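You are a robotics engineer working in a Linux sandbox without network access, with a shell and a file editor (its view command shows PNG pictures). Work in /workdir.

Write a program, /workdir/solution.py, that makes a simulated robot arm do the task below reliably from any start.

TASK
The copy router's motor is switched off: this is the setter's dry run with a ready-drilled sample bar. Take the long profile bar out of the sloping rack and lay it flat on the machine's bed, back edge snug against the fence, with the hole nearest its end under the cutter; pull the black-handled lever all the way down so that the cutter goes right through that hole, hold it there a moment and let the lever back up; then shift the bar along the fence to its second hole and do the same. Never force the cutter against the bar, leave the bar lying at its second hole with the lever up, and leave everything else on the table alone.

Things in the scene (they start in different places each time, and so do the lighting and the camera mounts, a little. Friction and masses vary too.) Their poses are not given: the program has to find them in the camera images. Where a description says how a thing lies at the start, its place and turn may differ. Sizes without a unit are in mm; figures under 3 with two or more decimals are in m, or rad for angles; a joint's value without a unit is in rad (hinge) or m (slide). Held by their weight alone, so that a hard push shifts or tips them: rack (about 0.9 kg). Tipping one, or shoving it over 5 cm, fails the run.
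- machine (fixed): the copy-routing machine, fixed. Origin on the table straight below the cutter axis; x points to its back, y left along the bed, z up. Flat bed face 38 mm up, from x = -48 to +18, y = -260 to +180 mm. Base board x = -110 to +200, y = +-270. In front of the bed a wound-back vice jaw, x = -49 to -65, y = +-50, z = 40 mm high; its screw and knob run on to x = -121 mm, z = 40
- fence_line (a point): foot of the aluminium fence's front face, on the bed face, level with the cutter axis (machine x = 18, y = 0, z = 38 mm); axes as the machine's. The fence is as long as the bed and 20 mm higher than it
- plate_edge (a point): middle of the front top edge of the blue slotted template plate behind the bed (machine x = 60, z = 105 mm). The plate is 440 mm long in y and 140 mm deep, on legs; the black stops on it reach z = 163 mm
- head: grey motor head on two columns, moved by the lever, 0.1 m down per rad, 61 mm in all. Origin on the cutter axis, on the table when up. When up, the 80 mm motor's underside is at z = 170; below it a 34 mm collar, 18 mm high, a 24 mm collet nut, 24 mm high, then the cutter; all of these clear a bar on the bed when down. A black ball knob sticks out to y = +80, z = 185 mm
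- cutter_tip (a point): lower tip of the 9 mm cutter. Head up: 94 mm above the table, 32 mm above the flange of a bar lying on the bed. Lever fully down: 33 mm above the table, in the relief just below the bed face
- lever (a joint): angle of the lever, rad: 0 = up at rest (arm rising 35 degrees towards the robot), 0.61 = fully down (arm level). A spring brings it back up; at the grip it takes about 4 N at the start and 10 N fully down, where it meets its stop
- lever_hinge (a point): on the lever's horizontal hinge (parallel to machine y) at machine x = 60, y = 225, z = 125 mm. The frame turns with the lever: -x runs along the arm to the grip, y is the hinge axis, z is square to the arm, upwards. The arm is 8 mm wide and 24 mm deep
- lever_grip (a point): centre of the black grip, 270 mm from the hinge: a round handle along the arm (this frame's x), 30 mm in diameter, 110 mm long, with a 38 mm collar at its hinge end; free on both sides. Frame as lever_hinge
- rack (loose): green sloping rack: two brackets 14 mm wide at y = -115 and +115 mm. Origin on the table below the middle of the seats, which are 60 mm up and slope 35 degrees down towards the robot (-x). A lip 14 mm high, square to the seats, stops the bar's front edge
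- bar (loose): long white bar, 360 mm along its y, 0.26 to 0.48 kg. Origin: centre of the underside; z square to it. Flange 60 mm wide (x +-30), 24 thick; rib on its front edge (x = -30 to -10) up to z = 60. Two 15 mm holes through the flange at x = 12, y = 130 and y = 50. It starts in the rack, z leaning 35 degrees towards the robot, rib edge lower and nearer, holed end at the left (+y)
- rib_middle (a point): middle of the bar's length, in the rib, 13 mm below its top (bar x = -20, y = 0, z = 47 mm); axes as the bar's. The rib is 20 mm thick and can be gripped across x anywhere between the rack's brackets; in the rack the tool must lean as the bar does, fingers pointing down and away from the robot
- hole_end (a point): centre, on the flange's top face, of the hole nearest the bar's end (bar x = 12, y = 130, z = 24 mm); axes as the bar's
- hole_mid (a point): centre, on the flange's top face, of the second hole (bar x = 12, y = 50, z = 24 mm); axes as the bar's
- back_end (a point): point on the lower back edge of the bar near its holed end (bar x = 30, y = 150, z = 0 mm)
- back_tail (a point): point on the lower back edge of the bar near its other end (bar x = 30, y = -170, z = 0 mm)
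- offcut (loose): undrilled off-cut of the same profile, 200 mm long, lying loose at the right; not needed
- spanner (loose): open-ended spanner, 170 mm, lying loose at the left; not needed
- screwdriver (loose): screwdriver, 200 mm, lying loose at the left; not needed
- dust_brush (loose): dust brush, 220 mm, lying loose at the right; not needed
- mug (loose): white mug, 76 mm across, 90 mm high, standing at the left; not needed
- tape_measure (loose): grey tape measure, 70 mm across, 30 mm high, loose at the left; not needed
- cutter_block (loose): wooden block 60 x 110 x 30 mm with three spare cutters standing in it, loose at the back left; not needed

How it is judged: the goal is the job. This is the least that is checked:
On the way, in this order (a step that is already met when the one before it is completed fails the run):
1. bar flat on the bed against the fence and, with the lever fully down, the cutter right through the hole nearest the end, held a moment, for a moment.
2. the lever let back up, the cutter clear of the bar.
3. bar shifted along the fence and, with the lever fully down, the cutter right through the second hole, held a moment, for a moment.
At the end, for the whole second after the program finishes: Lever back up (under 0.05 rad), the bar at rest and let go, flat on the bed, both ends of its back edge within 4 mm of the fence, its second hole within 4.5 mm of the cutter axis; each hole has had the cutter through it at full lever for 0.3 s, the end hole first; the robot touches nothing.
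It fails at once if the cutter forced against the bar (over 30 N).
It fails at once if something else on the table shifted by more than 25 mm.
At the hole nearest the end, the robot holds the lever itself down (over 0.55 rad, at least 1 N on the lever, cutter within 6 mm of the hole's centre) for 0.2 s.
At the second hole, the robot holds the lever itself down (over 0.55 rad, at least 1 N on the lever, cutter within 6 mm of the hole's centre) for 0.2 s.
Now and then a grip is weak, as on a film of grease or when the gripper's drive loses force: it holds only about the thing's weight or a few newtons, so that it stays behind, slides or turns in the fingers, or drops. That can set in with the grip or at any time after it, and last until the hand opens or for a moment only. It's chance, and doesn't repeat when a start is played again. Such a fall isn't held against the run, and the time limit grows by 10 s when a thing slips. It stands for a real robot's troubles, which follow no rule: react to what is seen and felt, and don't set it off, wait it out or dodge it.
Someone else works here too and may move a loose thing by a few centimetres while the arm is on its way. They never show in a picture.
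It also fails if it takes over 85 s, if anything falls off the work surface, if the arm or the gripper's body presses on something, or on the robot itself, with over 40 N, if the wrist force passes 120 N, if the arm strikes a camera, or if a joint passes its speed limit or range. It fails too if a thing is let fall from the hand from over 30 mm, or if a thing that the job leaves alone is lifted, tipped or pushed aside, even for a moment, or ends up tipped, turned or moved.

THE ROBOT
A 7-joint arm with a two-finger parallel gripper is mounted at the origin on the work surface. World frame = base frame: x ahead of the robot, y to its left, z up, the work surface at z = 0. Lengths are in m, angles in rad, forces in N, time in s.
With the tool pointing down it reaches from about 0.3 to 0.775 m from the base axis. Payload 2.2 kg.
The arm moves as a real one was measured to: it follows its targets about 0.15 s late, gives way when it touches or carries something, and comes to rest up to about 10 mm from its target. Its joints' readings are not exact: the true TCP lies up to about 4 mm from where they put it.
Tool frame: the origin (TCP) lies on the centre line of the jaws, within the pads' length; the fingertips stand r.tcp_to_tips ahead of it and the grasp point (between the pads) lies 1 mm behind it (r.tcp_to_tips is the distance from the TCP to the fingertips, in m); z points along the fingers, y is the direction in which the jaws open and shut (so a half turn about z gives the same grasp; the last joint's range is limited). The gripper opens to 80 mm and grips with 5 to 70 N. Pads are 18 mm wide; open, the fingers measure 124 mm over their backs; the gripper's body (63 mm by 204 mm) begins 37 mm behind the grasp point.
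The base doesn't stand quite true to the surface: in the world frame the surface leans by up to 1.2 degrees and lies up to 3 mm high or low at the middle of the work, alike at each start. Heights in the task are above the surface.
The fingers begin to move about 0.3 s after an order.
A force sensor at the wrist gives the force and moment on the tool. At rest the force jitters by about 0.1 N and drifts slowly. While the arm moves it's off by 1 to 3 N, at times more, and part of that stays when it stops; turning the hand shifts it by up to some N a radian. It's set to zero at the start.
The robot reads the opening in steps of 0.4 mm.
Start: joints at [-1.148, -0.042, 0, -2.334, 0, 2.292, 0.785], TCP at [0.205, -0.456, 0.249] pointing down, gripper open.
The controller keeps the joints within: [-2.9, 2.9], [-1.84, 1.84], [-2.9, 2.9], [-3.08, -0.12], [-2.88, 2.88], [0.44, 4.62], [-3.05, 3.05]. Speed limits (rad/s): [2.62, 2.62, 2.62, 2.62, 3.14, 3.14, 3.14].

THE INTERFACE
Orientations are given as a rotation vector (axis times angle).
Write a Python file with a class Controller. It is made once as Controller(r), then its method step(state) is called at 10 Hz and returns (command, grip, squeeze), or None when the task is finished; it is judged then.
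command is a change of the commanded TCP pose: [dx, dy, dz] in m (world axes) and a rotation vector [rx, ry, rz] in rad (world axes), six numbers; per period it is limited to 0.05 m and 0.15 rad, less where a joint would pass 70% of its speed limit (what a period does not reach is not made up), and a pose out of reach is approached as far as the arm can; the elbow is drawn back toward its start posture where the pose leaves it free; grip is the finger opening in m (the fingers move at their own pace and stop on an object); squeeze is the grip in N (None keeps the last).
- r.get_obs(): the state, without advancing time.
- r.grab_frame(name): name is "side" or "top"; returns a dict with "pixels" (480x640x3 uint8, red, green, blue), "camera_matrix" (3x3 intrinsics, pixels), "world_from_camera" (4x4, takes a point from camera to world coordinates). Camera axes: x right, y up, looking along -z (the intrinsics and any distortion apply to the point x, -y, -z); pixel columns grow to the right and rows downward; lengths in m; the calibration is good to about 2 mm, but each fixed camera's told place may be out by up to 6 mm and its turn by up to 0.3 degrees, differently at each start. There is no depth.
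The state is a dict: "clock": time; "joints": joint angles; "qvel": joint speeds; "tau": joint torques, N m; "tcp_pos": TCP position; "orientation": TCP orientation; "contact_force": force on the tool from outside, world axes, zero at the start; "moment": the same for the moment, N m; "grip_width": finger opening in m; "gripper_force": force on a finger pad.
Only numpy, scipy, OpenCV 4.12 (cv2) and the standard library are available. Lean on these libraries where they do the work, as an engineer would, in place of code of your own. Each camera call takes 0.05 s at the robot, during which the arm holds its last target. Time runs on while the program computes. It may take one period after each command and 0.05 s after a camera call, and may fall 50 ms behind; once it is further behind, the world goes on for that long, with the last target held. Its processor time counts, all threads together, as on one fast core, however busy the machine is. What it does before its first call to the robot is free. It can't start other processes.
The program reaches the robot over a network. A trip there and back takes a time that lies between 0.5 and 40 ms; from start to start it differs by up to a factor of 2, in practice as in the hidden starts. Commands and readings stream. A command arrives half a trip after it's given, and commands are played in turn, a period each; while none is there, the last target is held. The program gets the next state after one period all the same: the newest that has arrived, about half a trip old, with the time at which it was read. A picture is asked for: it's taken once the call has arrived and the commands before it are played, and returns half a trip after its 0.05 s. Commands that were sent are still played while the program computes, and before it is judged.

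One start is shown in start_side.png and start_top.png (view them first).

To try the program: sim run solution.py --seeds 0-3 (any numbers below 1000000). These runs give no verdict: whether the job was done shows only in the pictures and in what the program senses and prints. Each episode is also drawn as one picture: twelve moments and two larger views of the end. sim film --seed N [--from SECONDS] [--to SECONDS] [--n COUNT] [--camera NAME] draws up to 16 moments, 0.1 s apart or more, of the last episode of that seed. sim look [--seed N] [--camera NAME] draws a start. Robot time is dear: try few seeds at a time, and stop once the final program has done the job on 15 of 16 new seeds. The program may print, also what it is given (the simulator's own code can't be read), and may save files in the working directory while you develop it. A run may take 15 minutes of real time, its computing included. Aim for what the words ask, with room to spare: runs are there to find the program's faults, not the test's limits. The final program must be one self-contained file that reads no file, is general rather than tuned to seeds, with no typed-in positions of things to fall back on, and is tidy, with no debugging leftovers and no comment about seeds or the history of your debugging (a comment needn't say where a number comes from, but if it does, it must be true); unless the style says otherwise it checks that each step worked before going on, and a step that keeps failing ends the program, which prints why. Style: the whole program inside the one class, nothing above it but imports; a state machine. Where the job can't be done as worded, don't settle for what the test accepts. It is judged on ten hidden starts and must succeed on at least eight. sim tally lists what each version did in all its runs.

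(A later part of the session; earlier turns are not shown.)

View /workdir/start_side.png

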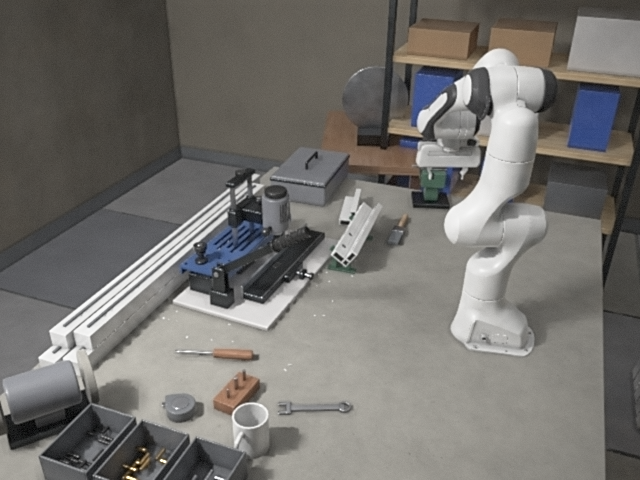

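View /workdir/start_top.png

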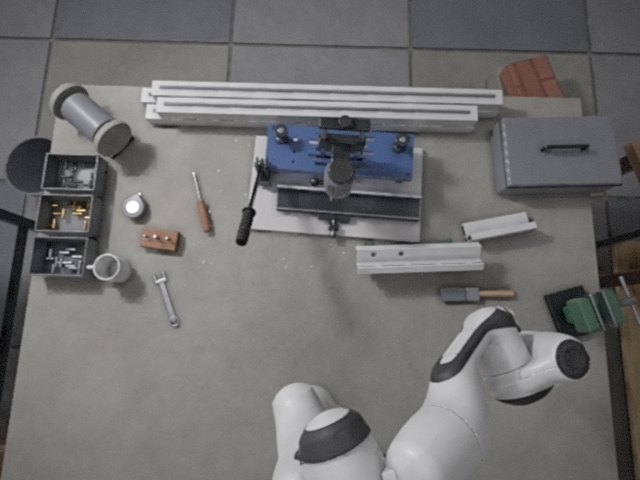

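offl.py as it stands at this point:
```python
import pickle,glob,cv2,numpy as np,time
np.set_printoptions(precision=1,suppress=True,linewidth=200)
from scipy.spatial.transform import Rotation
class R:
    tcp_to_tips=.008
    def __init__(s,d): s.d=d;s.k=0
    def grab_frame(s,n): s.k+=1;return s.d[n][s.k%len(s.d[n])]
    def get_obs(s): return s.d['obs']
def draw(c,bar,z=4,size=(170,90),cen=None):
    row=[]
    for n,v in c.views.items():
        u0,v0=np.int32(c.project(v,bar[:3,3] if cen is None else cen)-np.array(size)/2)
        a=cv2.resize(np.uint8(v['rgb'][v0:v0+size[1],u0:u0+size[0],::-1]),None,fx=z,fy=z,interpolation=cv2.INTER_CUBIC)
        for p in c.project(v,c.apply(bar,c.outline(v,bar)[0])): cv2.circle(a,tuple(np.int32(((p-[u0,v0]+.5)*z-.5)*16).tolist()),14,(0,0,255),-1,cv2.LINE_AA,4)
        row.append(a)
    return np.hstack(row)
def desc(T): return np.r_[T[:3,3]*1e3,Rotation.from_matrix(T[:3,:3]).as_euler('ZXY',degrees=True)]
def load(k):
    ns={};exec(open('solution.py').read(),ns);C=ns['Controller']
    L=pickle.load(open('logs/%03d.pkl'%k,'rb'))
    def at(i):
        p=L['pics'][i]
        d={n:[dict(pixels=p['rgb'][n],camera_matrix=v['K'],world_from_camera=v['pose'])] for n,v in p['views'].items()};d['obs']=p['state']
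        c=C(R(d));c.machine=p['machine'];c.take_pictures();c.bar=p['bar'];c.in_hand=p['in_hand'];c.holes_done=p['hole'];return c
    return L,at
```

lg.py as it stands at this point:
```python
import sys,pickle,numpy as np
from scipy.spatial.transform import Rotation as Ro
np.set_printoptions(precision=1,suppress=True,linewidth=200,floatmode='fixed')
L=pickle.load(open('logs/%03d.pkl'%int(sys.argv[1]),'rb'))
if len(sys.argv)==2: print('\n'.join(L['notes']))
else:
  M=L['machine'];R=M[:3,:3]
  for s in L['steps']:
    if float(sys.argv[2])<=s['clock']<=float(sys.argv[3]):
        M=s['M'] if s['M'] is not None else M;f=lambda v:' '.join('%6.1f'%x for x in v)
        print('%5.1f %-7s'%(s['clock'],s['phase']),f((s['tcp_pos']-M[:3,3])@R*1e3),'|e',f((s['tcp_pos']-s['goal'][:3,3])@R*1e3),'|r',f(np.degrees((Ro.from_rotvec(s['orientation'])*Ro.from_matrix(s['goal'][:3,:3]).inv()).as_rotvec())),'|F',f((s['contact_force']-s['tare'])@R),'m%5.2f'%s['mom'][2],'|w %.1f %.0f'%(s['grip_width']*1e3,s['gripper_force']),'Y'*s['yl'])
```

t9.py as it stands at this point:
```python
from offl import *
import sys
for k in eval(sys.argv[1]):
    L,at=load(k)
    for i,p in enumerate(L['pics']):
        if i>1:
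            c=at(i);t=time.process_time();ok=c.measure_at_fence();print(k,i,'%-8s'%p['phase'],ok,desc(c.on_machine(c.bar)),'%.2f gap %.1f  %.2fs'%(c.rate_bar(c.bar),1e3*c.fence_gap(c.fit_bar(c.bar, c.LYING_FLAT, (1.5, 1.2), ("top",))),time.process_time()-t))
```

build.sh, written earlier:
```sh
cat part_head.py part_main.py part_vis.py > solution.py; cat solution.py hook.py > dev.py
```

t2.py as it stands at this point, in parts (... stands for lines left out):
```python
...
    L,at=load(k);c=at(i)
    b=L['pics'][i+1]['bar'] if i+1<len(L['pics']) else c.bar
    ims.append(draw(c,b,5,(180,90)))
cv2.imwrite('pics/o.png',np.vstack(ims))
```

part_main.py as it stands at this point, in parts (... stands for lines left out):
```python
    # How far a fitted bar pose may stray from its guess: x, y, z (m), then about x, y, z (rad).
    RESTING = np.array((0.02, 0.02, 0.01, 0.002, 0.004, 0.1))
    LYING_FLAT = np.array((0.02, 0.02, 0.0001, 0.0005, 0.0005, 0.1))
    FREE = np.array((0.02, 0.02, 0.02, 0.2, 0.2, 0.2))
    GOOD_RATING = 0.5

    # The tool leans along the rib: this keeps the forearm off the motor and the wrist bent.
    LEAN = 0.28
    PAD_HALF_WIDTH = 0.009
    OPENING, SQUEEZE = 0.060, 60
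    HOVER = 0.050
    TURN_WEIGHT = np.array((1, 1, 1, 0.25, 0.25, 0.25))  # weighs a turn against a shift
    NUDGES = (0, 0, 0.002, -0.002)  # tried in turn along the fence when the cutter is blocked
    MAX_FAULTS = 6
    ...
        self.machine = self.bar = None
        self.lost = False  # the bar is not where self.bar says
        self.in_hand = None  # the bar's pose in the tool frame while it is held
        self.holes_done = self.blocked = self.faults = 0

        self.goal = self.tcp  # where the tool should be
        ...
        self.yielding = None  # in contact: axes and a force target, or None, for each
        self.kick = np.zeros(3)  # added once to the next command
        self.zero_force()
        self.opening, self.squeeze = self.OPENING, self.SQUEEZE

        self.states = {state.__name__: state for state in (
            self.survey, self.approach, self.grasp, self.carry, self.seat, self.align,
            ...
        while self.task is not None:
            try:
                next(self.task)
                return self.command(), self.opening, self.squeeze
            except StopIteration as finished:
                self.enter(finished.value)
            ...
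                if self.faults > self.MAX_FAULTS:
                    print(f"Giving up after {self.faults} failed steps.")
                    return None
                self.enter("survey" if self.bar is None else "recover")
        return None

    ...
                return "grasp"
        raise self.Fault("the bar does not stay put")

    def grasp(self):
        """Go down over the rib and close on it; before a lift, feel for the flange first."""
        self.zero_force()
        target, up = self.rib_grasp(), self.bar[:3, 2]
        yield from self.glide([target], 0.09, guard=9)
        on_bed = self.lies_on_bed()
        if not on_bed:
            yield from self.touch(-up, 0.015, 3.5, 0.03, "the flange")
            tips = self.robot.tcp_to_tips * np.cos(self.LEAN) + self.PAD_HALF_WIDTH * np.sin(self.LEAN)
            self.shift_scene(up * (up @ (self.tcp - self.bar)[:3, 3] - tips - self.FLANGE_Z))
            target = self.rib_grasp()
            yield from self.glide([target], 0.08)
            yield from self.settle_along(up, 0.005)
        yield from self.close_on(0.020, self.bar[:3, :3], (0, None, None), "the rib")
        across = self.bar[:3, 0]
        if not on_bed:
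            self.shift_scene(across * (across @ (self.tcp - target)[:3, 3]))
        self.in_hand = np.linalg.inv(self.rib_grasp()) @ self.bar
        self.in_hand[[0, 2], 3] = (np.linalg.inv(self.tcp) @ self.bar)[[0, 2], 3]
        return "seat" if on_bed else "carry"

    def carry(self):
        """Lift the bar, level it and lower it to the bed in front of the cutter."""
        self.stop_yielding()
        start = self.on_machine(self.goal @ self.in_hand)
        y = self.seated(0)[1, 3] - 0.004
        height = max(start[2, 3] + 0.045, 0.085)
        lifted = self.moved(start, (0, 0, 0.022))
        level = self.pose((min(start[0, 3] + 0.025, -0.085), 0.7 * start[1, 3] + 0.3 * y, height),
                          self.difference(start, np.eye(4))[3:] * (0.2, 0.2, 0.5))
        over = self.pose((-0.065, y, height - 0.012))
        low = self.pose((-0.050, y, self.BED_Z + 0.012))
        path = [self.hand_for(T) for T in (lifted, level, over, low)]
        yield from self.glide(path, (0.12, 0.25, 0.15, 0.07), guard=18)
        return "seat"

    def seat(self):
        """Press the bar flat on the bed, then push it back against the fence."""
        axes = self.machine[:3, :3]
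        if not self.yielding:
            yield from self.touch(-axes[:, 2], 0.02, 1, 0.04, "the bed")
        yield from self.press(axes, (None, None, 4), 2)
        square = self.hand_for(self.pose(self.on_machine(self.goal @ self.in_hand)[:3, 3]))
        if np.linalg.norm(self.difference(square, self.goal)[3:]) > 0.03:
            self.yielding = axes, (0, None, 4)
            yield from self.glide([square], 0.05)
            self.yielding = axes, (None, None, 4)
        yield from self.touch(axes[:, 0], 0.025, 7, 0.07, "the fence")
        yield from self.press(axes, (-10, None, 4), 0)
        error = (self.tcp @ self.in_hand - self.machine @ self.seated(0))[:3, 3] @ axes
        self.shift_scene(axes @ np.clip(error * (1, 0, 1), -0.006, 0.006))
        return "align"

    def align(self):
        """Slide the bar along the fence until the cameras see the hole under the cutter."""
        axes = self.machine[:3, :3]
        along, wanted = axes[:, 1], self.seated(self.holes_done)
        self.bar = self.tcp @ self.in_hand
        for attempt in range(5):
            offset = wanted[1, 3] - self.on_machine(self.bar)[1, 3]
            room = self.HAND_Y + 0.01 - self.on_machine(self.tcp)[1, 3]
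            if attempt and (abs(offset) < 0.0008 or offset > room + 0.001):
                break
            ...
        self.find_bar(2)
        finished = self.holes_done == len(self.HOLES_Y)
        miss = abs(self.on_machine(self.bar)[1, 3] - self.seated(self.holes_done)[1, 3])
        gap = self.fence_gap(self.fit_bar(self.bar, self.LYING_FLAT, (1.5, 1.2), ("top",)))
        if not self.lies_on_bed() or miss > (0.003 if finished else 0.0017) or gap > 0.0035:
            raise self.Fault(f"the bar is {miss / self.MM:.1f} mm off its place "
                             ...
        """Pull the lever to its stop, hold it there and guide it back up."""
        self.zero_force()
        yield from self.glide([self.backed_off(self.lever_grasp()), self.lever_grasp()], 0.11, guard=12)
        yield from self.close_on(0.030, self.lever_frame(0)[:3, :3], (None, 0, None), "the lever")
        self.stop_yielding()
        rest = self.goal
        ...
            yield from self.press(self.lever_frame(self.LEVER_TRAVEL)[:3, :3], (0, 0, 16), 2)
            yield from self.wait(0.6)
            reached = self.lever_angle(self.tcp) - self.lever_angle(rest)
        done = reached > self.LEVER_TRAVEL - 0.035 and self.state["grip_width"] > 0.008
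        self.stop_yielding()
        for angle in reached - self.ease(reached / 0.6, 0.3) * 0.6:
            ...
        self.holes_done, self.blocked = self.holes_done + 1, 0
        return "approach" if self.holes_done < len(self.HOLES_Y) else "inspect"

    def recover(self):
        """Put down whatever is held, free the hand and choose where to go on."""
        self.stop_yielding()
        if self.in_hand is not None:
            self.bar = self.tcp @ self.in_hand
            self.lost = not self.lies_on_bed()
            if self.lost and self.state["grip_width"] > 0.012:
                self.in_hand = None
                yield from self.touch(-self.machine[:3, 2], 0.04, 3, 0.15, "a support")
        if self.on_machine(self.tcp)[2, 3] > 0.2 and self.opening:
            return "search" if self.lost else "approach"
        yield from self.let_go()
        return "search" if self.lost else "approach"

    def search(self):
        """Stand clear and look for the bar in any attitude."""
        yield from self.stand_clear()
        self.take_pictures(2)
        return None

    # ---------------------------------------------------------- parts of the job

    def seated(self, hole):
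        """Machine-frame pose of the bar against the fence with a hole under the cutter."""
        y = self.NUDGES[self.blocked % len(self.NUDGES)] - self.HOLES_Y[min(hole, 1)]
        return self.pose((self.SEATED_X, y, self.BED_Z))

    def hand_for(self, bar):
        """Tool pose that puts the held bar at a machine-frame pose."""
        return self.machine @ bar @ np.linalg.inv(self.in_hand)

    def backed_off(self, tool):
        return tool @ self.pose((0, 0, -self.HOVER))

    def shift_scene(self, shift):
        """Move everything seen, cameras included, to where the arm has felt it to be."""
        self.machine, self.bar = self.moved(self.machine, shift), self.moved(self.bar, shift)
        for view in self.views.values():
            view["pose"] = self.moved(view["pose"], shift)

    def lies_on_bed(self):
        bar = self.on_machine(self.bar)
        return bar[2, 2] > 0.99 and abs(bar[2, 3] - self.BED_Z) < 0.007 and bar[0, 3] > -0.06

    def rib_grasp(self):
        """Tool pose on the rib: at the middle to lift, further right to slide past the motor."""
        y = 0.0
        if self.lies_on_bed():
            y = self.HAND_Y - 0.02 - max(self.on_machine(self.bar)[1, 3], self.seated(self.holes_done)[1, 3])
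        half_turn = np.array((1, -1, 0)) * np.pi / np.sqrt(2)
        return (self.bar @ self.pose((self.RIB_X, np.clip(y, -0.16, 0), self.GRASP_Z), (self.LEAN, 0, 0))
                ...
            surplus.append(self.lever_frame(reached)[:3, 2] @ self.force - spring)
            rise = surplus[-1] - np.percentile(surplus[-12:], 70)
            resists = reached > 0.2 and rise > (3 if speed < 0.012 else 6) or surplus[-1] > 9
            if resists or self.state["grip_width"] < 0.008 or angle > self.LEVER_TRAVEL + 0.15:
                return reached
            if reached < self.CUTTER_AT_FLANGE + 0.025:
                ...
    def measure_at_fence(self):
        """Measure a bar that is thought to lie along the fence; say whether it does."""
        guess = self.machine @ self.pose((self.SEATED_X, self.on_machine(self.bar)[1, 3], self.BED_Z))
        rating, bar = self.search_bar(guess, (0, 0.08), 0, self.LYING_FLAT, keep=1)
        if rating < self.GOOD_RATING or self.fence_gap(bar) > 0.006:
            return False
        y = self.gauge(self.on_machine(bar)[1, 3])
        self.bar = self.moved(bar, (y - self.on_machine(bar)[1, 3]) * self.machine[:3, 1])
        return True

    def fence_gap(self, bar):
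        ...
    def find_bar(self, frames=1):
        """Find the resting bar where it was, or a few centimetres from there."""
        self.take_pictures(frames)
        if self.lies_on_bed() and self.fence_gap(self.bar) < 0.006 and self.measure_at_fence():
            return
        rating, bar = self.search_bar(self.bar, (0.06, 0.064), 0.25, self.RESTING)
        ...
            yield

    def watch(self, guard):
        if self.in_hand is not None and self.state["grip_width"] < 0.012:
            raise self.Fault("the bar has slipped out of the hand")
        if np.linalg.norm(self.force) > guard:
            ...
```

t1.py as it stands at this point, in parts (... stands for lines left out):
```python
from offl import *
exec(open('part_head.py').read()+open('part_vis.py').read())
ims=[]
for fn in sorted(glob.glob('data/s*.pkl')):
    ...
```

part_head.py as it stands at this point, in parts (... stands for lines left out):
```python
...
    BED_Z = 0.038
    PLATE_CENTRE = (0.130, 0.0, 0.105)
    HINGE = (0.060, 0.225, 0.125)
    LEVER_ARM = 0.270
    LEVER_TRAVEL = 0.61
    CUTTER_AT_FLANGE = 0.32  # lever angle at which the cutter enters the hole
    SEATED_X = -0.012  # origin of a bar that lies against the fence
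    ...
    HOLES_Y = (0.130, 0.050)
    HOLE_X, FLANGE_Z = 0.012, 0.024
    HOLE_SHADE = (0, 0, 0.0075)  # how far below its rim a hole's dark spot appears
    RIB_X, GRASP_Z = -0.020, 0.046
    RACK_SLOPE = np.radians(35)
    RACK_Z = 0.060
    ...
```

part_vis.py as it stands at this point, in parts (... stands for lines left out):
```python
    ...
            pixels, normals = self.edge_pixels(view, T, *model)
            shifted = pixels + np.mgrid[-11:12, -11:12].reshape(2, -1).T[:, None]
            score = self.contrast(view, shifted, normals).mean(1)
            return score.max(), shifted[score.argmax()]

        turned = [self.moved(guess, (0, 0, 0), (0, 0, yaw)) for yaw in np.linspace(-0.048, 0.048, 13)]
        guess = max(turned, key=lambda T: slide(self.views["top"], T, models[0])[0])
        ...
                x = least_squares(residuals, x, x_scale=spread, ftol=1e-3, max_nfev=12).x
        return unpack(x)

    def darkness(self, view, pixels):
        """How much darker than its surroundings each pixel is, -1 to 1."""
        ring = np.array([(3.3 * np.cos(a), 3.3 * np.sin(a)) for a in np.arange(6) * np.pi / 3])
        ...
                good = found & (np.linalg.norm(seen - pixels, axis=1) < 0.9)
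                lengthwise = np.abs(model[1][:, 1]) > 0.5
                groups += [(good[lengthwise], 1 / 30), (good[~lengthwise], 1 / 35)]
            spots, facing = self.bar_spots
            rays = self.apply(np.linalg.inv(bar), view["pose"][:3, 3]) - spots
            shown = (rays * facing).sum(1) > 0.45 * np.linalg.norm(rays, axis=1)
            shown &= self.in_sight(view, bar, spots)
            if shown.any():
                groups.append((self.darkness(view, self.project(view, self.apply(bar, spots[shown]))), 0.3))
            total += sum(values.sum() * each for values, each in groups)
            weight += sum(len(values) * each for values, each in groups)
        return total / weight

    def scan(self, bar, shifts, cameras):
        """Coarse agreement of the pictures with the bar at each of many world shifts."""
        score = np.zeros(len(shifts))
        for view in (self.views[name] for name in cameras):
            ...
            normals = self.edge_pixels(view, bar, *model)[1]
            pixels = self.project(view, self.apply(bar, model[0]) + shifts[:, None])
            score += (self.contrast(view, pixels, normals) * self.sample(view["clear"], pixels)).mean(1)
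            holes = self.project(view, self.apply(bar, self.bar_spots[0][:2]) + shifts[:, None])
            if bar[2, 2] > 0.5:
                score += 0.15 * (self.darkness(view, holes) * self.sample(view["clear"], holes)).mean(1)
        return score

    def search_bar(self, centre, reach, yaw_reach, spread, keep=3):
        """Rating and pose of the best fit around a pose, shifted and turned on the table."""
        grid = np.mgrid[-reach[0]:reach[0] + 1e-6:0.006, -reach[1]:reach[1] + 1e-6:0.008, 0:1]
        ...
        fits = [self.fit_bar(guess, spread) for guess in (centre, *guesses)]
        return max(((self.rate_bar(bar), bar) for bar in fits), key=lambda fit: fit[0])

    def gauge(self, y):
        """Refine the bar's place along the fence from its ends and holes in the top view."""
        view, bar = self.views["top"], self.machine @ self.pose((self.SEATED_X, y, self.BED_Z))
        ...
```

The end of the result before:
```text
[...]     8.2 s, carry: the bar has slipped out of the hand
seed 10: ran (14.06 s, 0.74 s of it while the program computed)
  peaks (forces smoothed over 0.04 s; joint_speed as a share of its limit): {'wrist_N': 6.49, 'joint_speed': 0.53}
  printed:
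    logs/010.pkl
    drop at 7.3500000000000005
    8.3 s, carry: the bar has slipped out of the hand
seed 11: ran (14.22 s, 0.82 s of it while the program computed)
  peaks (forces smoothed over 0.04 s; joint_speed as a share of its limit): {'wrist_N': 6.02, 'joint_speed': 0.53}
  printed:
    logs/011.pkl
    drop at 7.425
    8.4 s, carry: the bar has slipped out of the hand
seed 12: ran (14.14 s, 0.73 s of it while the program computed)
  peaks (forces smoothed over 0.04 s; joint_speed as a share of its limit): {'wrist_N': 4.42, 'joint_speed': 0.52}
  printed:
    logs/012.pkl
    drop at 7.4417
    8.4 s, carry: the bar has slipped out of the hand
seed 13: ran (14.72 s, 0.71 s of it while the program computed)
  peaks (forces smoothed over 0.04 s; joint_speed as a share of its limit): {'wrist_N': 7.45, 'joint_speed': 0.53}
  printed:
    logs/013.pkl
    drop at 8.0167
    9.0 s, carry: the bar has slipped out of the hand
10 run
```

```bash
cd /workdir; cat > t10.py <<'E'
from offl import *
import sys
ims=[]
for k in eval(sys.argv[1]):
    L,at=load(k);i=[j for j,p in enumerate(L['pics']) if p['phase']=='search'][0];c=at(i);row=[]
    for n,v in c.views.items():
        u0,v0=np.int32(c.project(v,c.apply(c.machine,(-.14,-.15,.04)))-[95,60])
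        row.append(cv2.resize(np.uint8(v['rgb'][v0:v0+120,u0:u0+190,::-1]),None,fx=2.5,fy=2.5,interpolation=cv2.INTER_CUBIC))
    a=np.hstack(row);cv2.putText(a,str(k),(5,25),0,1,(0,0,255),2);ims.append(a)
if len(ims)%2: ims.append(0*a)
cv2.imwrite('pics/o.png',np.vstack([np.hstack(ims[k:k+2]) for k in range(0,len(ims),2)]))
E
python3 t10.py 9,10,11,12,13,4,5,6,7; python3 lg.py 8 | grep -v rate
```

View /workdir/pics/o.png

```text
0.0 survey: enter
0.3 survey: pic 0
0.3 approach: enter
3.0 approach: pic 1
3.0 grasp: enter
4.9 grasp: shift [ 0.1 -0.  -0.1]
6.8 grasp: shift [ 0.4 -0.   0.3]
6.8 carry: enter
9.3 seat: enter
12.0 seat: shift [-1.9 -0.1  6. ]
12.0 align: enter
12.1 align: pic 2
15.0 align: pic 3
15.0 release: enter
16.5 inspect: enter
19.6 inspect: pic 4
19.6 pull: enter
25.6 pull: stroke 0.6154982757748327
29.4 approach: enter
32.9 approach: pic 5
32.9 grasp: enter
34.8 seat: enter
35.9 seat: shift [-1.  -0.  -0.5]
35.9 align: enter
38.2 align: pic 6
38.2 release: enter
39.7 inspect: enter
42.7 inspect: pic 7
42.7 pull: enter
48.7 pull: stroke 0.6165471415276468
52.5 inspect: enter
53.4 inspect: pic 8
53.4 None: enter
```

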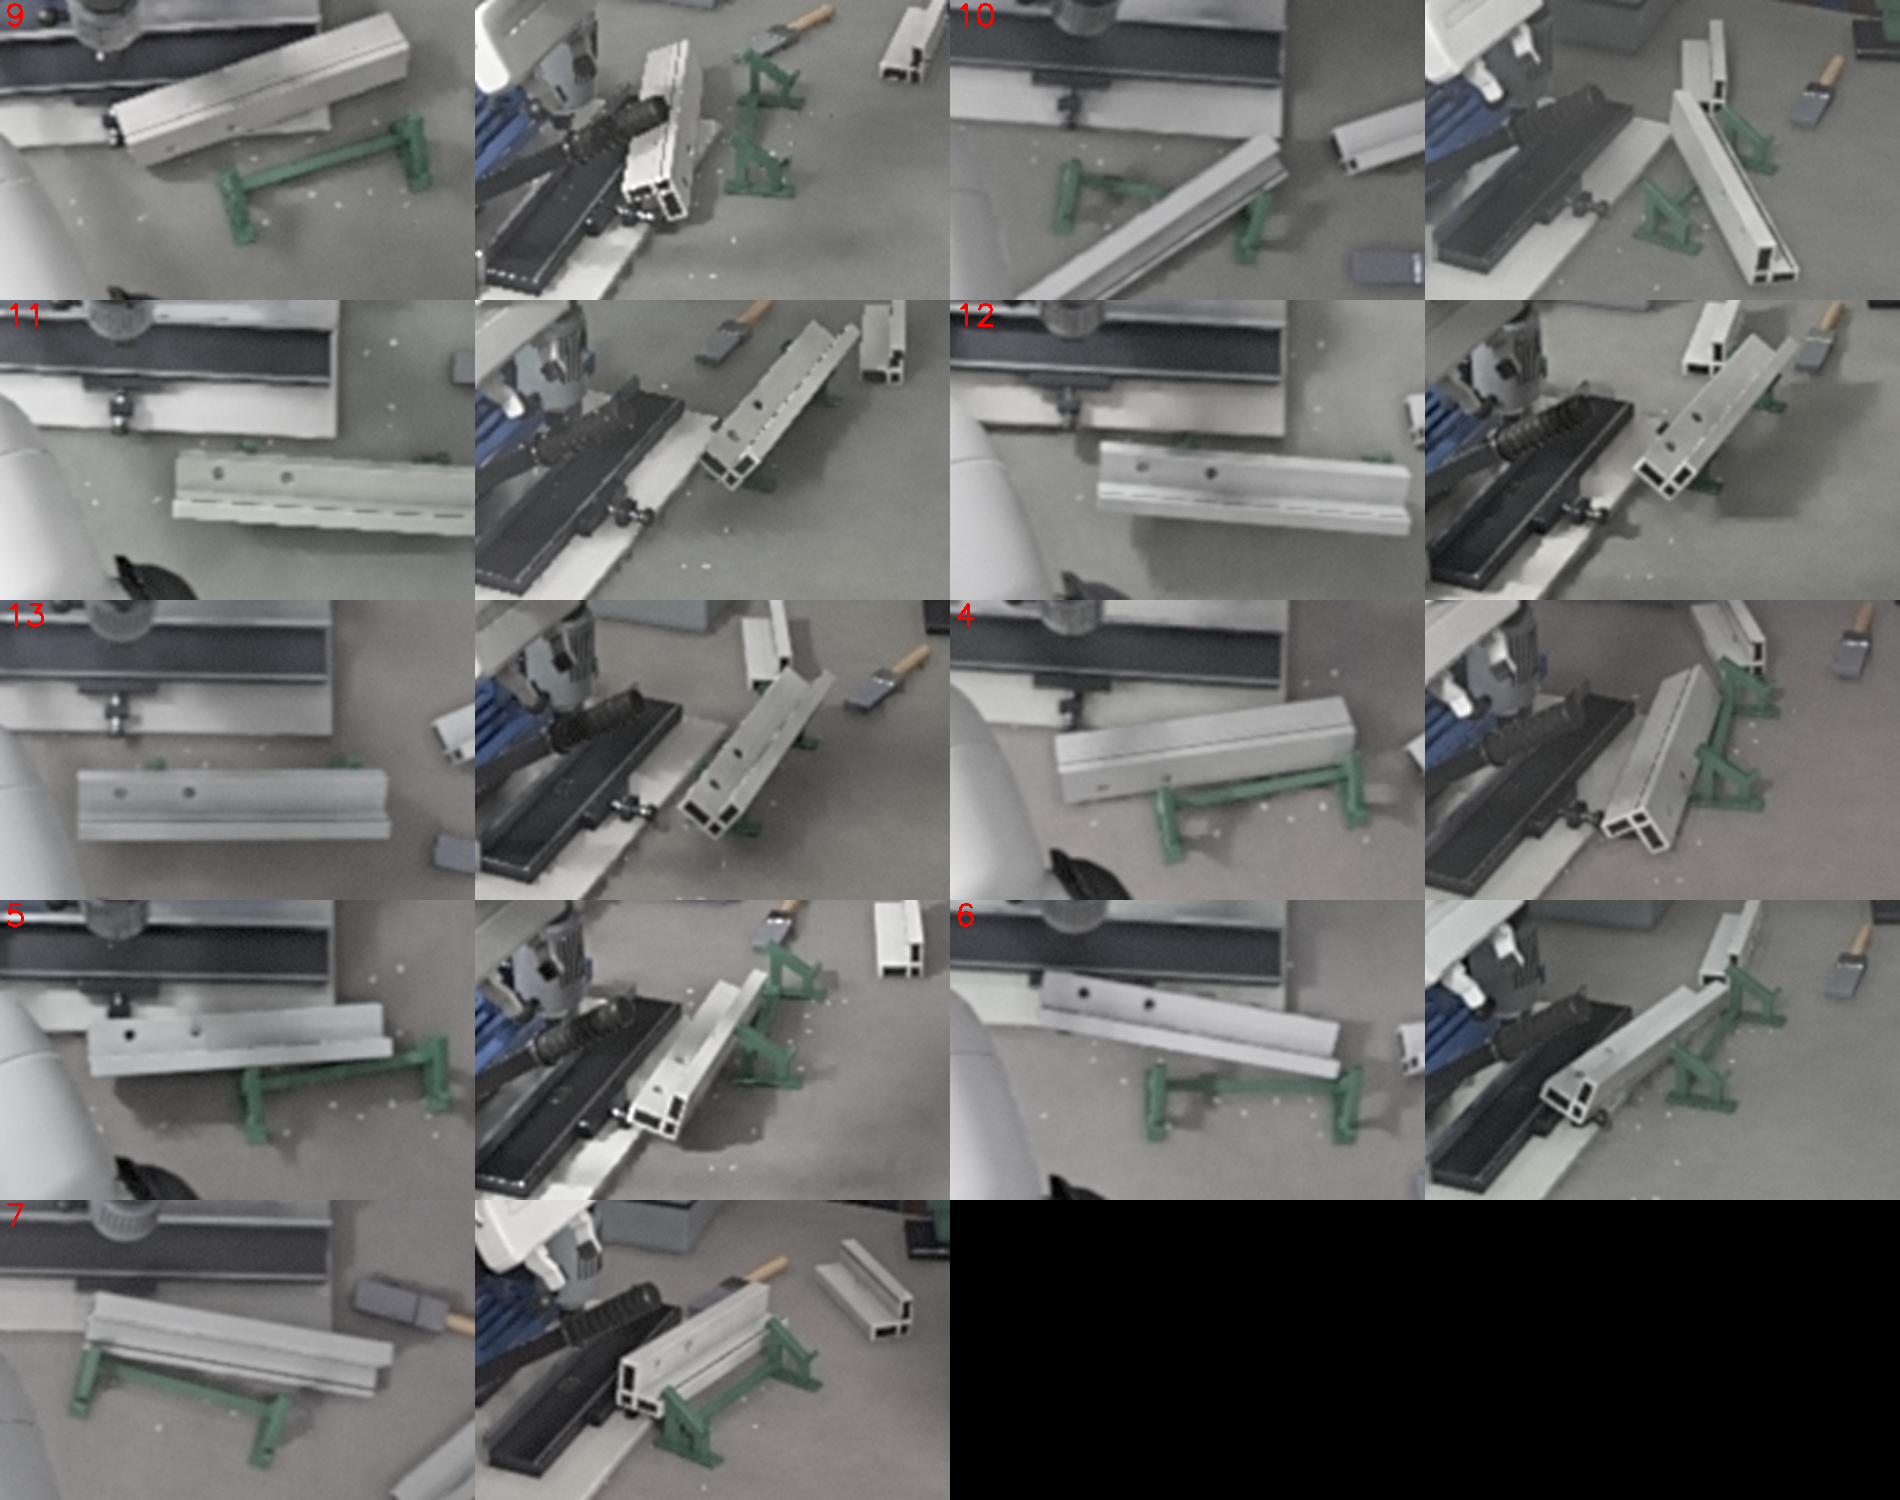

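```bash
cd /workdir; python3 - <<'E'
s=open('part_main.py').read()
def rep(a,b):
    global s
    assert a in s,a
    s=s.replace(a,b)
a=s.index("    def recover(");b=s.index("    # ---------------------------------------------------------- parts of the job")
s=s[:a]+'''    def recover(self):
        """Put down whatever is held, free the hand and choose where to go on."""
        self.stop_yielding()
        if self.in_hand is not None:
            held, self.in_hand = self.tcp @ self.in_hand, None
            self.lost = not self.lies_on_bed(held)
            if not self.lost:
                self.bar = held
            elif self.state["grip_width"] > self.EMPTY_WIDTH:
                yield from self.touch(-self.machine[:3, 2], 0.04, 1, 0.15, "a support")
        if self.failed in ("grasp", "carry", "seat", "align") or self.opening < self.OPENING:
            yield from self.let_go()
        self.missed_grasps += self.failed == "grasp"
        if self.lost:
            return "search"
        return "inspect" if self.failed == "pull" else "approach"

    def search(self):
        """Look for a lost bar: where it last lay, then, from clear of it, in any attitude."""
        yield from self.wait(0.4)
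        self.take_pictures()
        rating, bar = self.search_bar(self.bar, (0.018, 0.024), 0.05, self.RESTING, keep=1)
        if rating < self.SURE_RATING:
            yield from self.stand_clear()
            self.take_pictures(2)
            rating, bar = self.search_fallen_bar((self.bar + self.machine @ self.seated(0))[:3, 3] / 2)
        if rating < self.GOOD_RATING:
            raise self.Fault("the bar is not to be seen")
        up = self.on_machine(bar)[:3, 2]
        if up[2] < 0.55 or up[0] > 0.45:
            print("Giving up: the bar has rolled over, so that the hand cannot get at its rib.")
            return None
        self.bar, self.lost = bar, False
        return "approach"

'''+s[b:]
rep('''                self.enter("survey" if''','''                self.failed = self.phase
                self.enter("survey" if''')
rep("self.holes_done = self.blocked = self.faults = 0","self.holes_done = self.blocked = self.missed_grasps = self.faults = 0\n        self.failed = None  # the state that failed last")
rep('''    def lies_on_bed(self):
        bar = self.on_machine(self.bar)
''','''    def lies_on_bed(self, bar):
        bar = self.on_machine(bar)
''')
s=s.replace("self.lies_on_bed()","self.lies_on_bed(self.bar)")
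rep("GOOD_RATING = 0.5","GOOD_RATING, SURE_RATING = 0.5, 0.7")
rep("    HOVER = 0.050\n","    EMPTY_WIDTH = 0.008  # fingers closer than this hold nothing\n    HOVER = 0.050\n")
s=s.replace('["grip_width"] < 0.008','["grip_width"] < self.EMPTY_WIDTH').replace('["grip_width"] > 0.008','["grip_width"] > self.EMPTY_WIDTH').replace('["grip_width"] < 0.012','["grip_width"] < self.EMPTY_WIDTH')
rep("LYING_FLAT = np.array((0.02, 0.02, 0.0001, 0.0005, 0.0005, 0.1))","LYING_FLAT = np.array((0.02, 0.02, 0.0001, 0.0005, 0.0005, 0.1))")
rep('''        rating, bar = self.search_bar(guess, (0, 0.08), 0, self.LYING_FLAT, keep=1)
        if rating < self.GOOD_RATING or self.fence_gap(bar) > 0.006:
            return False
        y = self.gauge(self.on_machine(bar)[1, 3])
        self.bar = self.moved(bar, (y - self.on_machine(bar)[1, 3]) * self.machine[:3, 1])
''','''        rating, bar = self.search_bar(guess, (0, 0.096), 0, self.RESTING, keep=1)
        if rating < self.GOOD_RATING or self.fence_gap(bar) > 0.006 or not self.lies_on_bed(bar):
            return False
        self.bar = self.machine @ self.pose((self.SEATED_X, self.gauge(self.on_machine(bar)[1, 3]), self.BED_Z))
''')
rep("self.LYING_FLAT, (1.5, 1.2), (\"top\",)","self.LYING_FLAT, (2.0, 1.2), (\"top\",)")
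a=s.index("    def grasp(");b=s.index("    def align(")
s=s[:a]+'''    def grasp(self):
        """Go down over the rib and close on it; unless its height is known, feel for the flange first."""
        self.zero_force()
        across, _, up = self.bar[:3, :3].T
        on_bed = self.lies_on_bed(self.bar)
        feel = not on_bed or self.missed_grasps > 0
        if feel:
            yield from self.glide([self.moved(self.rib_grasp(), 0.004 * up)], 0.09, guard=9)
            yield from self.touch(-up, 0.018, 3.5, 0.04, "the flange")
            tips = self.robot.tcp_to_tips * np.cos(self.LEAN) + self.PAD_HALF_WIDTH * np.sin(self.LEAN)
            self.shift_scene(up * (up @ (self.tcp - self.bar)[:3, 3] - tips - self.FLANGE_Z))
            self.stop_yielding()
        yield from self.glide([self.rib_grasp()], 0.09, guard=12)
        if feel:
            yield from self.settle_along(up, 0.005)
        yield from self.close_on(self.RIB_WIDTH, self.bar[:3, :3], (0, None, None), "the rib")
        self.shift_scene(across * (across @ (self.tcp - self.rib_grasp())[:3, 3]))
        self.in_hand = np.linalg.inv(self.rib_grasp()) @ self.bar
        self.in_hand[:3, 3] = (np.linalg.inv(self.tcp) @ self.bar)[:3, 3]
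        self.missed_grasps = 0
        return "seat" if on_bed else "carry"

    def carry(self):
        """Lift the bar, level it and set it down on the bed in front of the cutter."""
        self.stop_yielding()
        start, y = self.on_machine(self.bar), self.seated(0)[1, 3] - 0.004
        cutter_gap = self.apply(np.linalg.inv(start), (0, 0, start[2, 3]))[0] - 0.030
        lift = max(0.022, 0.082 - start[2, 3] + self.HALF_LENGTH * abs(start[2, 1]) / 2)
        lifted = self.moved(start, (min(cutter_gap - 0.025, 0), 0, lift))
        height = lifted[2, 3] + 0.023
        level = self.pose((min(start[0, 3] + 0.025, -0.085), 0.7 * start[1, 3] + 0.3 * y, height),
                          self.difference(start, np.eye(4))[3:] * (0.2, 0.2, 0.5))
        path = [lifted, level, self.pose((-0.065, y, 0.093)), self.pose((-0.050, y, self.BED_Z + 0.012))]
        if cutter_gap < 0.025:
            path.insert(0, self.moved(lifted, (0, 0, 0.010 - lift)))
        speeds = [0.12] * (len(path) - 3) + [0.25, 0.15, 0.07]
        for _ in self.glide([self.hand_for(T) for T in path], speeds, guard=18):
            risen = (self.tcp @ self.in_hand - self.bar)[2, 3]
            if risen < 0.004 and self.state["gripper_force"] < 0.75 * self.SQUEEZE:
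                raise self.Fault("the grip is too weak to lift the bar")
            yield
        yield from self.touch(-self.machine[:3, 2], 0.02, 1, 0.04, "the bed")
        return "seat"

    def seat(self):
        """Press the bar flat on the bed, then push it back against the fence."""
        axes = self.machine[:3, :3]
        yield from self.press(axes, (None, None, 4), 2)
        square = self.hand_for(self.pose(self.on_machine(self.goal @ self.in_hand)[:3, 3]))
        if np.linalg.norm(self.difference(square, self.goal)[3:]) > 0.03:
            self.yielding = axes, (0, None, 4)
            yield from self.glide([square], 0.05)
            self.yielding = axes, (None, None, 4)
        yield from self.touch(axes[:, 0], 0.025, 7, 0.07, "the fence")
        yield from self.press(axes, (-10, None, 4), 0)
        if not self.lies_on_bed(self.bar):
            error = (self.tcp @ self.in_hand - self.machine @ self.seated(0))[:3, 3] @ axes
            self.shift_scene(axes @ np.clip(error * (1, 0, 1), -0.006, 0.006))
        return "align"

'''+s[b:]
rep('''        y = 0.0
        if self.lies''','''        y = -0.02 * (self.missed_grasps % 3)
        if self.lies''')
rep("            y = self.HAND_Y - 0.02 - max(","            y += self.HAND_Y - 0.02 - max(")
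rep('close_on(0.030,','close_on(self.GRIP_WIDTH,')
rep("self.opening, self.squeeze = self.OPENING, self.SQUEEZE","self.opening = self.OPENING")
rep("self.opening, self.squeeze\n","self.opening, self.SQUEEZE\n")
open('part_main.py','w').write(s)

s=open('part_head.py').read()
rep("RIB_X, GRASP_Z = -0.020, 0.046","RIB_X, RIB_WIDTH, GRASP_Z = -0.020, 0.020, 0.046")
rep("    LEVER_ARM = 0.270\n","    LEVER_ARM, GRIP_WIDTH = 0.270, 0.030\n")
open('part_head.py','w').write(s)

s=open('part_vis.py').read()
rep('''            holes = self.project(view, self.apply(bar, self.bar_spots[0][:2]) + shifts[:, None])
            if bar[2, 2] > 0.5:
                score += 0.15 * (self.darkness(view, holes) * self.sample(view["clear"], holes)).mean(1)
''','''            spots = self.facing_spots(view, bar)
            if len(spots):
                pixels = self.project(view, self.apply(bar, spots) + shifts[:, None])
                score += 0.08 * (self.darkness(view, pixels) * self.sample(view["clear"], pixels)).sum(1)
''')
rep('''            spots, facing = self.bar_spots
            rays = self.apply(np.linalg.inv(bar), view["pose"][:3, 3]) - spots
            shown = (rays * facing).sum(1) > 0.45 * np.linalg.norm(rays, axis=1)
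            shown &= self.in_sight(view, bar, spots)
            if shown.any():
                groups.append((self.darkness(view, self.project(view, self.apply(bar, spots[shown]))), 0.3))
''','''            spots = self.facing_spots(view, bar)
            spots = spots[self.in_sight(view, bar, spots)]
            if len(spots):
                groups.append((self.darkness(view, self.project(view, self.apply(bar, spots))), 0.3))
''')
rep('''    def darkness(''','''    def facing_spots(self, view, bar):
        """The holes and end openings that face a camera."""
        spots, facing = self.bar_spots
        rays = self.apply(np.linalg.inv(bar), view["pose"][:3, 3]) - spots
        return spots[(rays * facing).sum(1) > 0.45 * np.linalg.norm(rays, axis=1)]

    def darkness(''')
a=s.index("    def search_bar(");b=s.index("    def gauge(")
s=s[:a]+'''    def peaks(self, centre, reach, yaw_reach):
        """Score and pose of the best place in the top view for each turn of a bar on the table."""
        grid = np.mgrid[-reach[0]:reach[0] + 1e-6:0.006, -reach[1]:reach[1] + 1e-6:0.008, 0:1]
        shifts = grid.reshape(3, -1).T @ self.machine[:3, :3].T
        turned = (self.moved(centre, (0, 0, 0), yaw * self.machine[:3, 2])
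                  for yaw in np.arange(-yaw_reach, yaw_reach + 1e-6, 0.05))
        return [self.scan(bar, shifts, ("top",)) for bar in turned]

    @staticmethod
    def best(scored, count):
        return [pose for _, pose in sorted(scored, key=lambda pair: -pair[0])[:count]]

    def best_fit(self, guesses, spread):
        fits = [self.fit_bar(guess, spread) for guess in guesses]
        return max(((self.rate_bar(bar), bar) for bar in fits), key=lambda pair: pair[0])

    def search_bar(self, centre, reach, yaw_reach, spread, keep=3):
        """Rating and pose of the best fit around a pose, shifted and turned on the table."""
        return self.best_fit([centre, *self.best(self.peaks(centre, reach, yaw_reach), keep)], spread)

    def search_fallen_bar(self, position):
        """Rating and pose of a bar in any attitude: its place from above, the rest from both views."""
        middle = self.pose((0.005, 0, -0.025))  # from the middle of the profile to the bar's origin
        level = self.moved(self.machine, np.r_[position[:2], 0.06] - self.machine[:3, 3])
        peaks = [peak for roll in (-0.3, -1.2)
                 for peak in self.peaks(level @ self.pose(rotvec=(0, roll, 0)) @ middle, (0.17, 0.16), 0.7)]
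        guesses = []
        for peak in self.best(peaks, 3):
            centre = self.on_machine(peak @ np.linalg.inv(middle))
            place = self.machine @ self.pose(centre[:3, 3], (0, 0, np.arctan2(-centre[0, 1], centre[1, 1])))
            ray = self.views["top"]["pose"][:3, 3] - place[:3, 3]
            grid = np.mgrid[-0.008:0.009:0.004, -0.008:0.009:0.008, -0.04:0.051:0.006].reshape(3, -1).T
            shifts = grid @ np.array([place[:3, 0], place[:3, 1], ray / ray[2]])
            attitudes = (self.pose(rotvec=(pitch, 0, 0)) @ self.pose(rotvec=(0, roll, 0))
                         for pitch in np.linspace(-0.24, 0.24, 7) for roll in np.radians(np.arange(-180, 180, 22.5)))
            guesses += self.best([self.scan(place @ T @ middle, shifts, self.CAMERAS) for T in attitudes], 5)
        return self.best_fit([self.best_fit(guesses, self.FREE)[1]], self.FREE)

'''+s[b:]
rep('''"""Coarse agreement of the pictures with the bar at each of many world shifts."""''','''"""Score and pose of the world shift of the bar that agrees best with the pictures."""''')
rep("        return score\n","        return score.max(), self.moved(bar, shifts[score.argmax()])\n")
open('part_vis.py','w').write(s)
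E
sh build.sh; cat > t10.py <<'E'
from offl import *
import sys
ims=[]
for k in eval(sys.argv[1]):
    L,at=load(k);i=[j for j,p in enumerate(L['pics']) if p['phase']=='search'][-1];c=at(i);c.bar=L['pics'][1]['bar']
    t=time.process_time();r0=c.search_bar(c.bar,(.018,.024),.05,c.RESTING,keep=1)[0];r,b=c.search_fallen_bar((c.bar + c.machine @ c.seated(0))[:3, 3] / 2);print(k,'%.2f %.2f'%(r0,r),desc(c.on_machine(b)),'%.1f s'%(time.process_time()-t))
    a=draw(c,b,3,(156,110));cv2.putText(a,str(k),(5,25),0,1,(0,0,255),2);ims.append(a)
if len(ims)%2: ims.append(0*a)
cv2.imwrite('pics/o.png',np.vstack([np.hstack(ims[k:k+2]) for k in range(0,len(ims),2)]))
E
OMP_NUM_THREADS=1 OPENBLAS_NUM_THREADS=1 python3 t10.py 9,10,11,12,13,4,5,6,7; python3 t9.py 2,8
```

View /workdir/pics/o.png

```text
9 0.16 0.87 [ -88.5 -192.5   49.6   16.3    0.1  111.9] 2.6 s
10 0.12 0.48 [ -59.4  -72.6   49.4    0.2    0.3 -110.6] 2.3 s
11 0.90 0.92 [-173.2 -252.    59.4   -1.    -0.7  -33.8] 2.1 s
12 0.93 0.93 [-170.8 -220.9   59.9   -1.7   -0.5  -34.4] 2.7 s
13 0.93 0.93 [-193.1 -134.    58.8    1.5   -0.5  -33.7] 2.7 s
4 0.17 0.90 [-156.8 -173.7   37.    11.8   -0.2  121.5] 2.5 s
5 0.15 0.83 [-118.2 -143.1   25.2    5.7    3.8  -15.6] 2.4 s
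6 0.10 0.74 [ -98.3 -143.3   29.6   -6.1    5.9  -20.5] 3.2 s
7 0.28 0.84 [-103.7 -148.9   51.8   -7.4    7.   -92.4] 2.8 s
2 2 align    True [ -12.  -126.4   38.     0.     0.     0. ] 0.75 gap -1.0  0.06s
2 3 align    True [ -12.  -129.4   38.     0.     0.     0. ] 0.70 gap -3.4  0.06s
2 4 inspect  True [ -12.  -129.8   38.     0.     0.     0. ] 0.60 gap 1.1  0.06s
2 5 approach True [ -12.  -129.9   38.     0.     0.     0. ] 0.56 gap 4.8  0.06s
2 6 align    True [-12.  -49.1  38.    0.    0.    0. ] 0.65 gap 0.0  0.05s
2 7 inspect  True [-12.  -48.7  38.    0.    0.    0. ] 0.65 gap 1.3  0.06s
2 8 inspect  True [-12.  -48.8  38.    0.    0.    0. ] 0.64 gap 0.9  0.06s
8 2 align    True [ -12.  -133.7   38.     0.     0.     0. ] 0.77 gap 3.4  0.10s
8 3 align    True [ -12.  -130.5   38.     0.     0.     0. ] 0.82 gap 0.7  0.06s
8 4 inspect  True [ -12.  -130.9   38.     0.     0.     0. ] 0.77 gap 2.9  0.10s
8 5 approach True [ -12.  -130.4   38.     0.     0.     0. ] 0.80 gap 2.5  0.09s
8 6 align    True [-12.  -50.1  38.    0.    0.    0. ] 0.75 gap 1.3  0.09s
8 7 inspect  True [-12. -50.  38.   0.   0.   0.] 0.75 gap 1.4  0.09s
8 8 inspect  True [-12.  -50.1  38.    0.    0.    0. ] 0.76 gap 1.3  0.09s
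```

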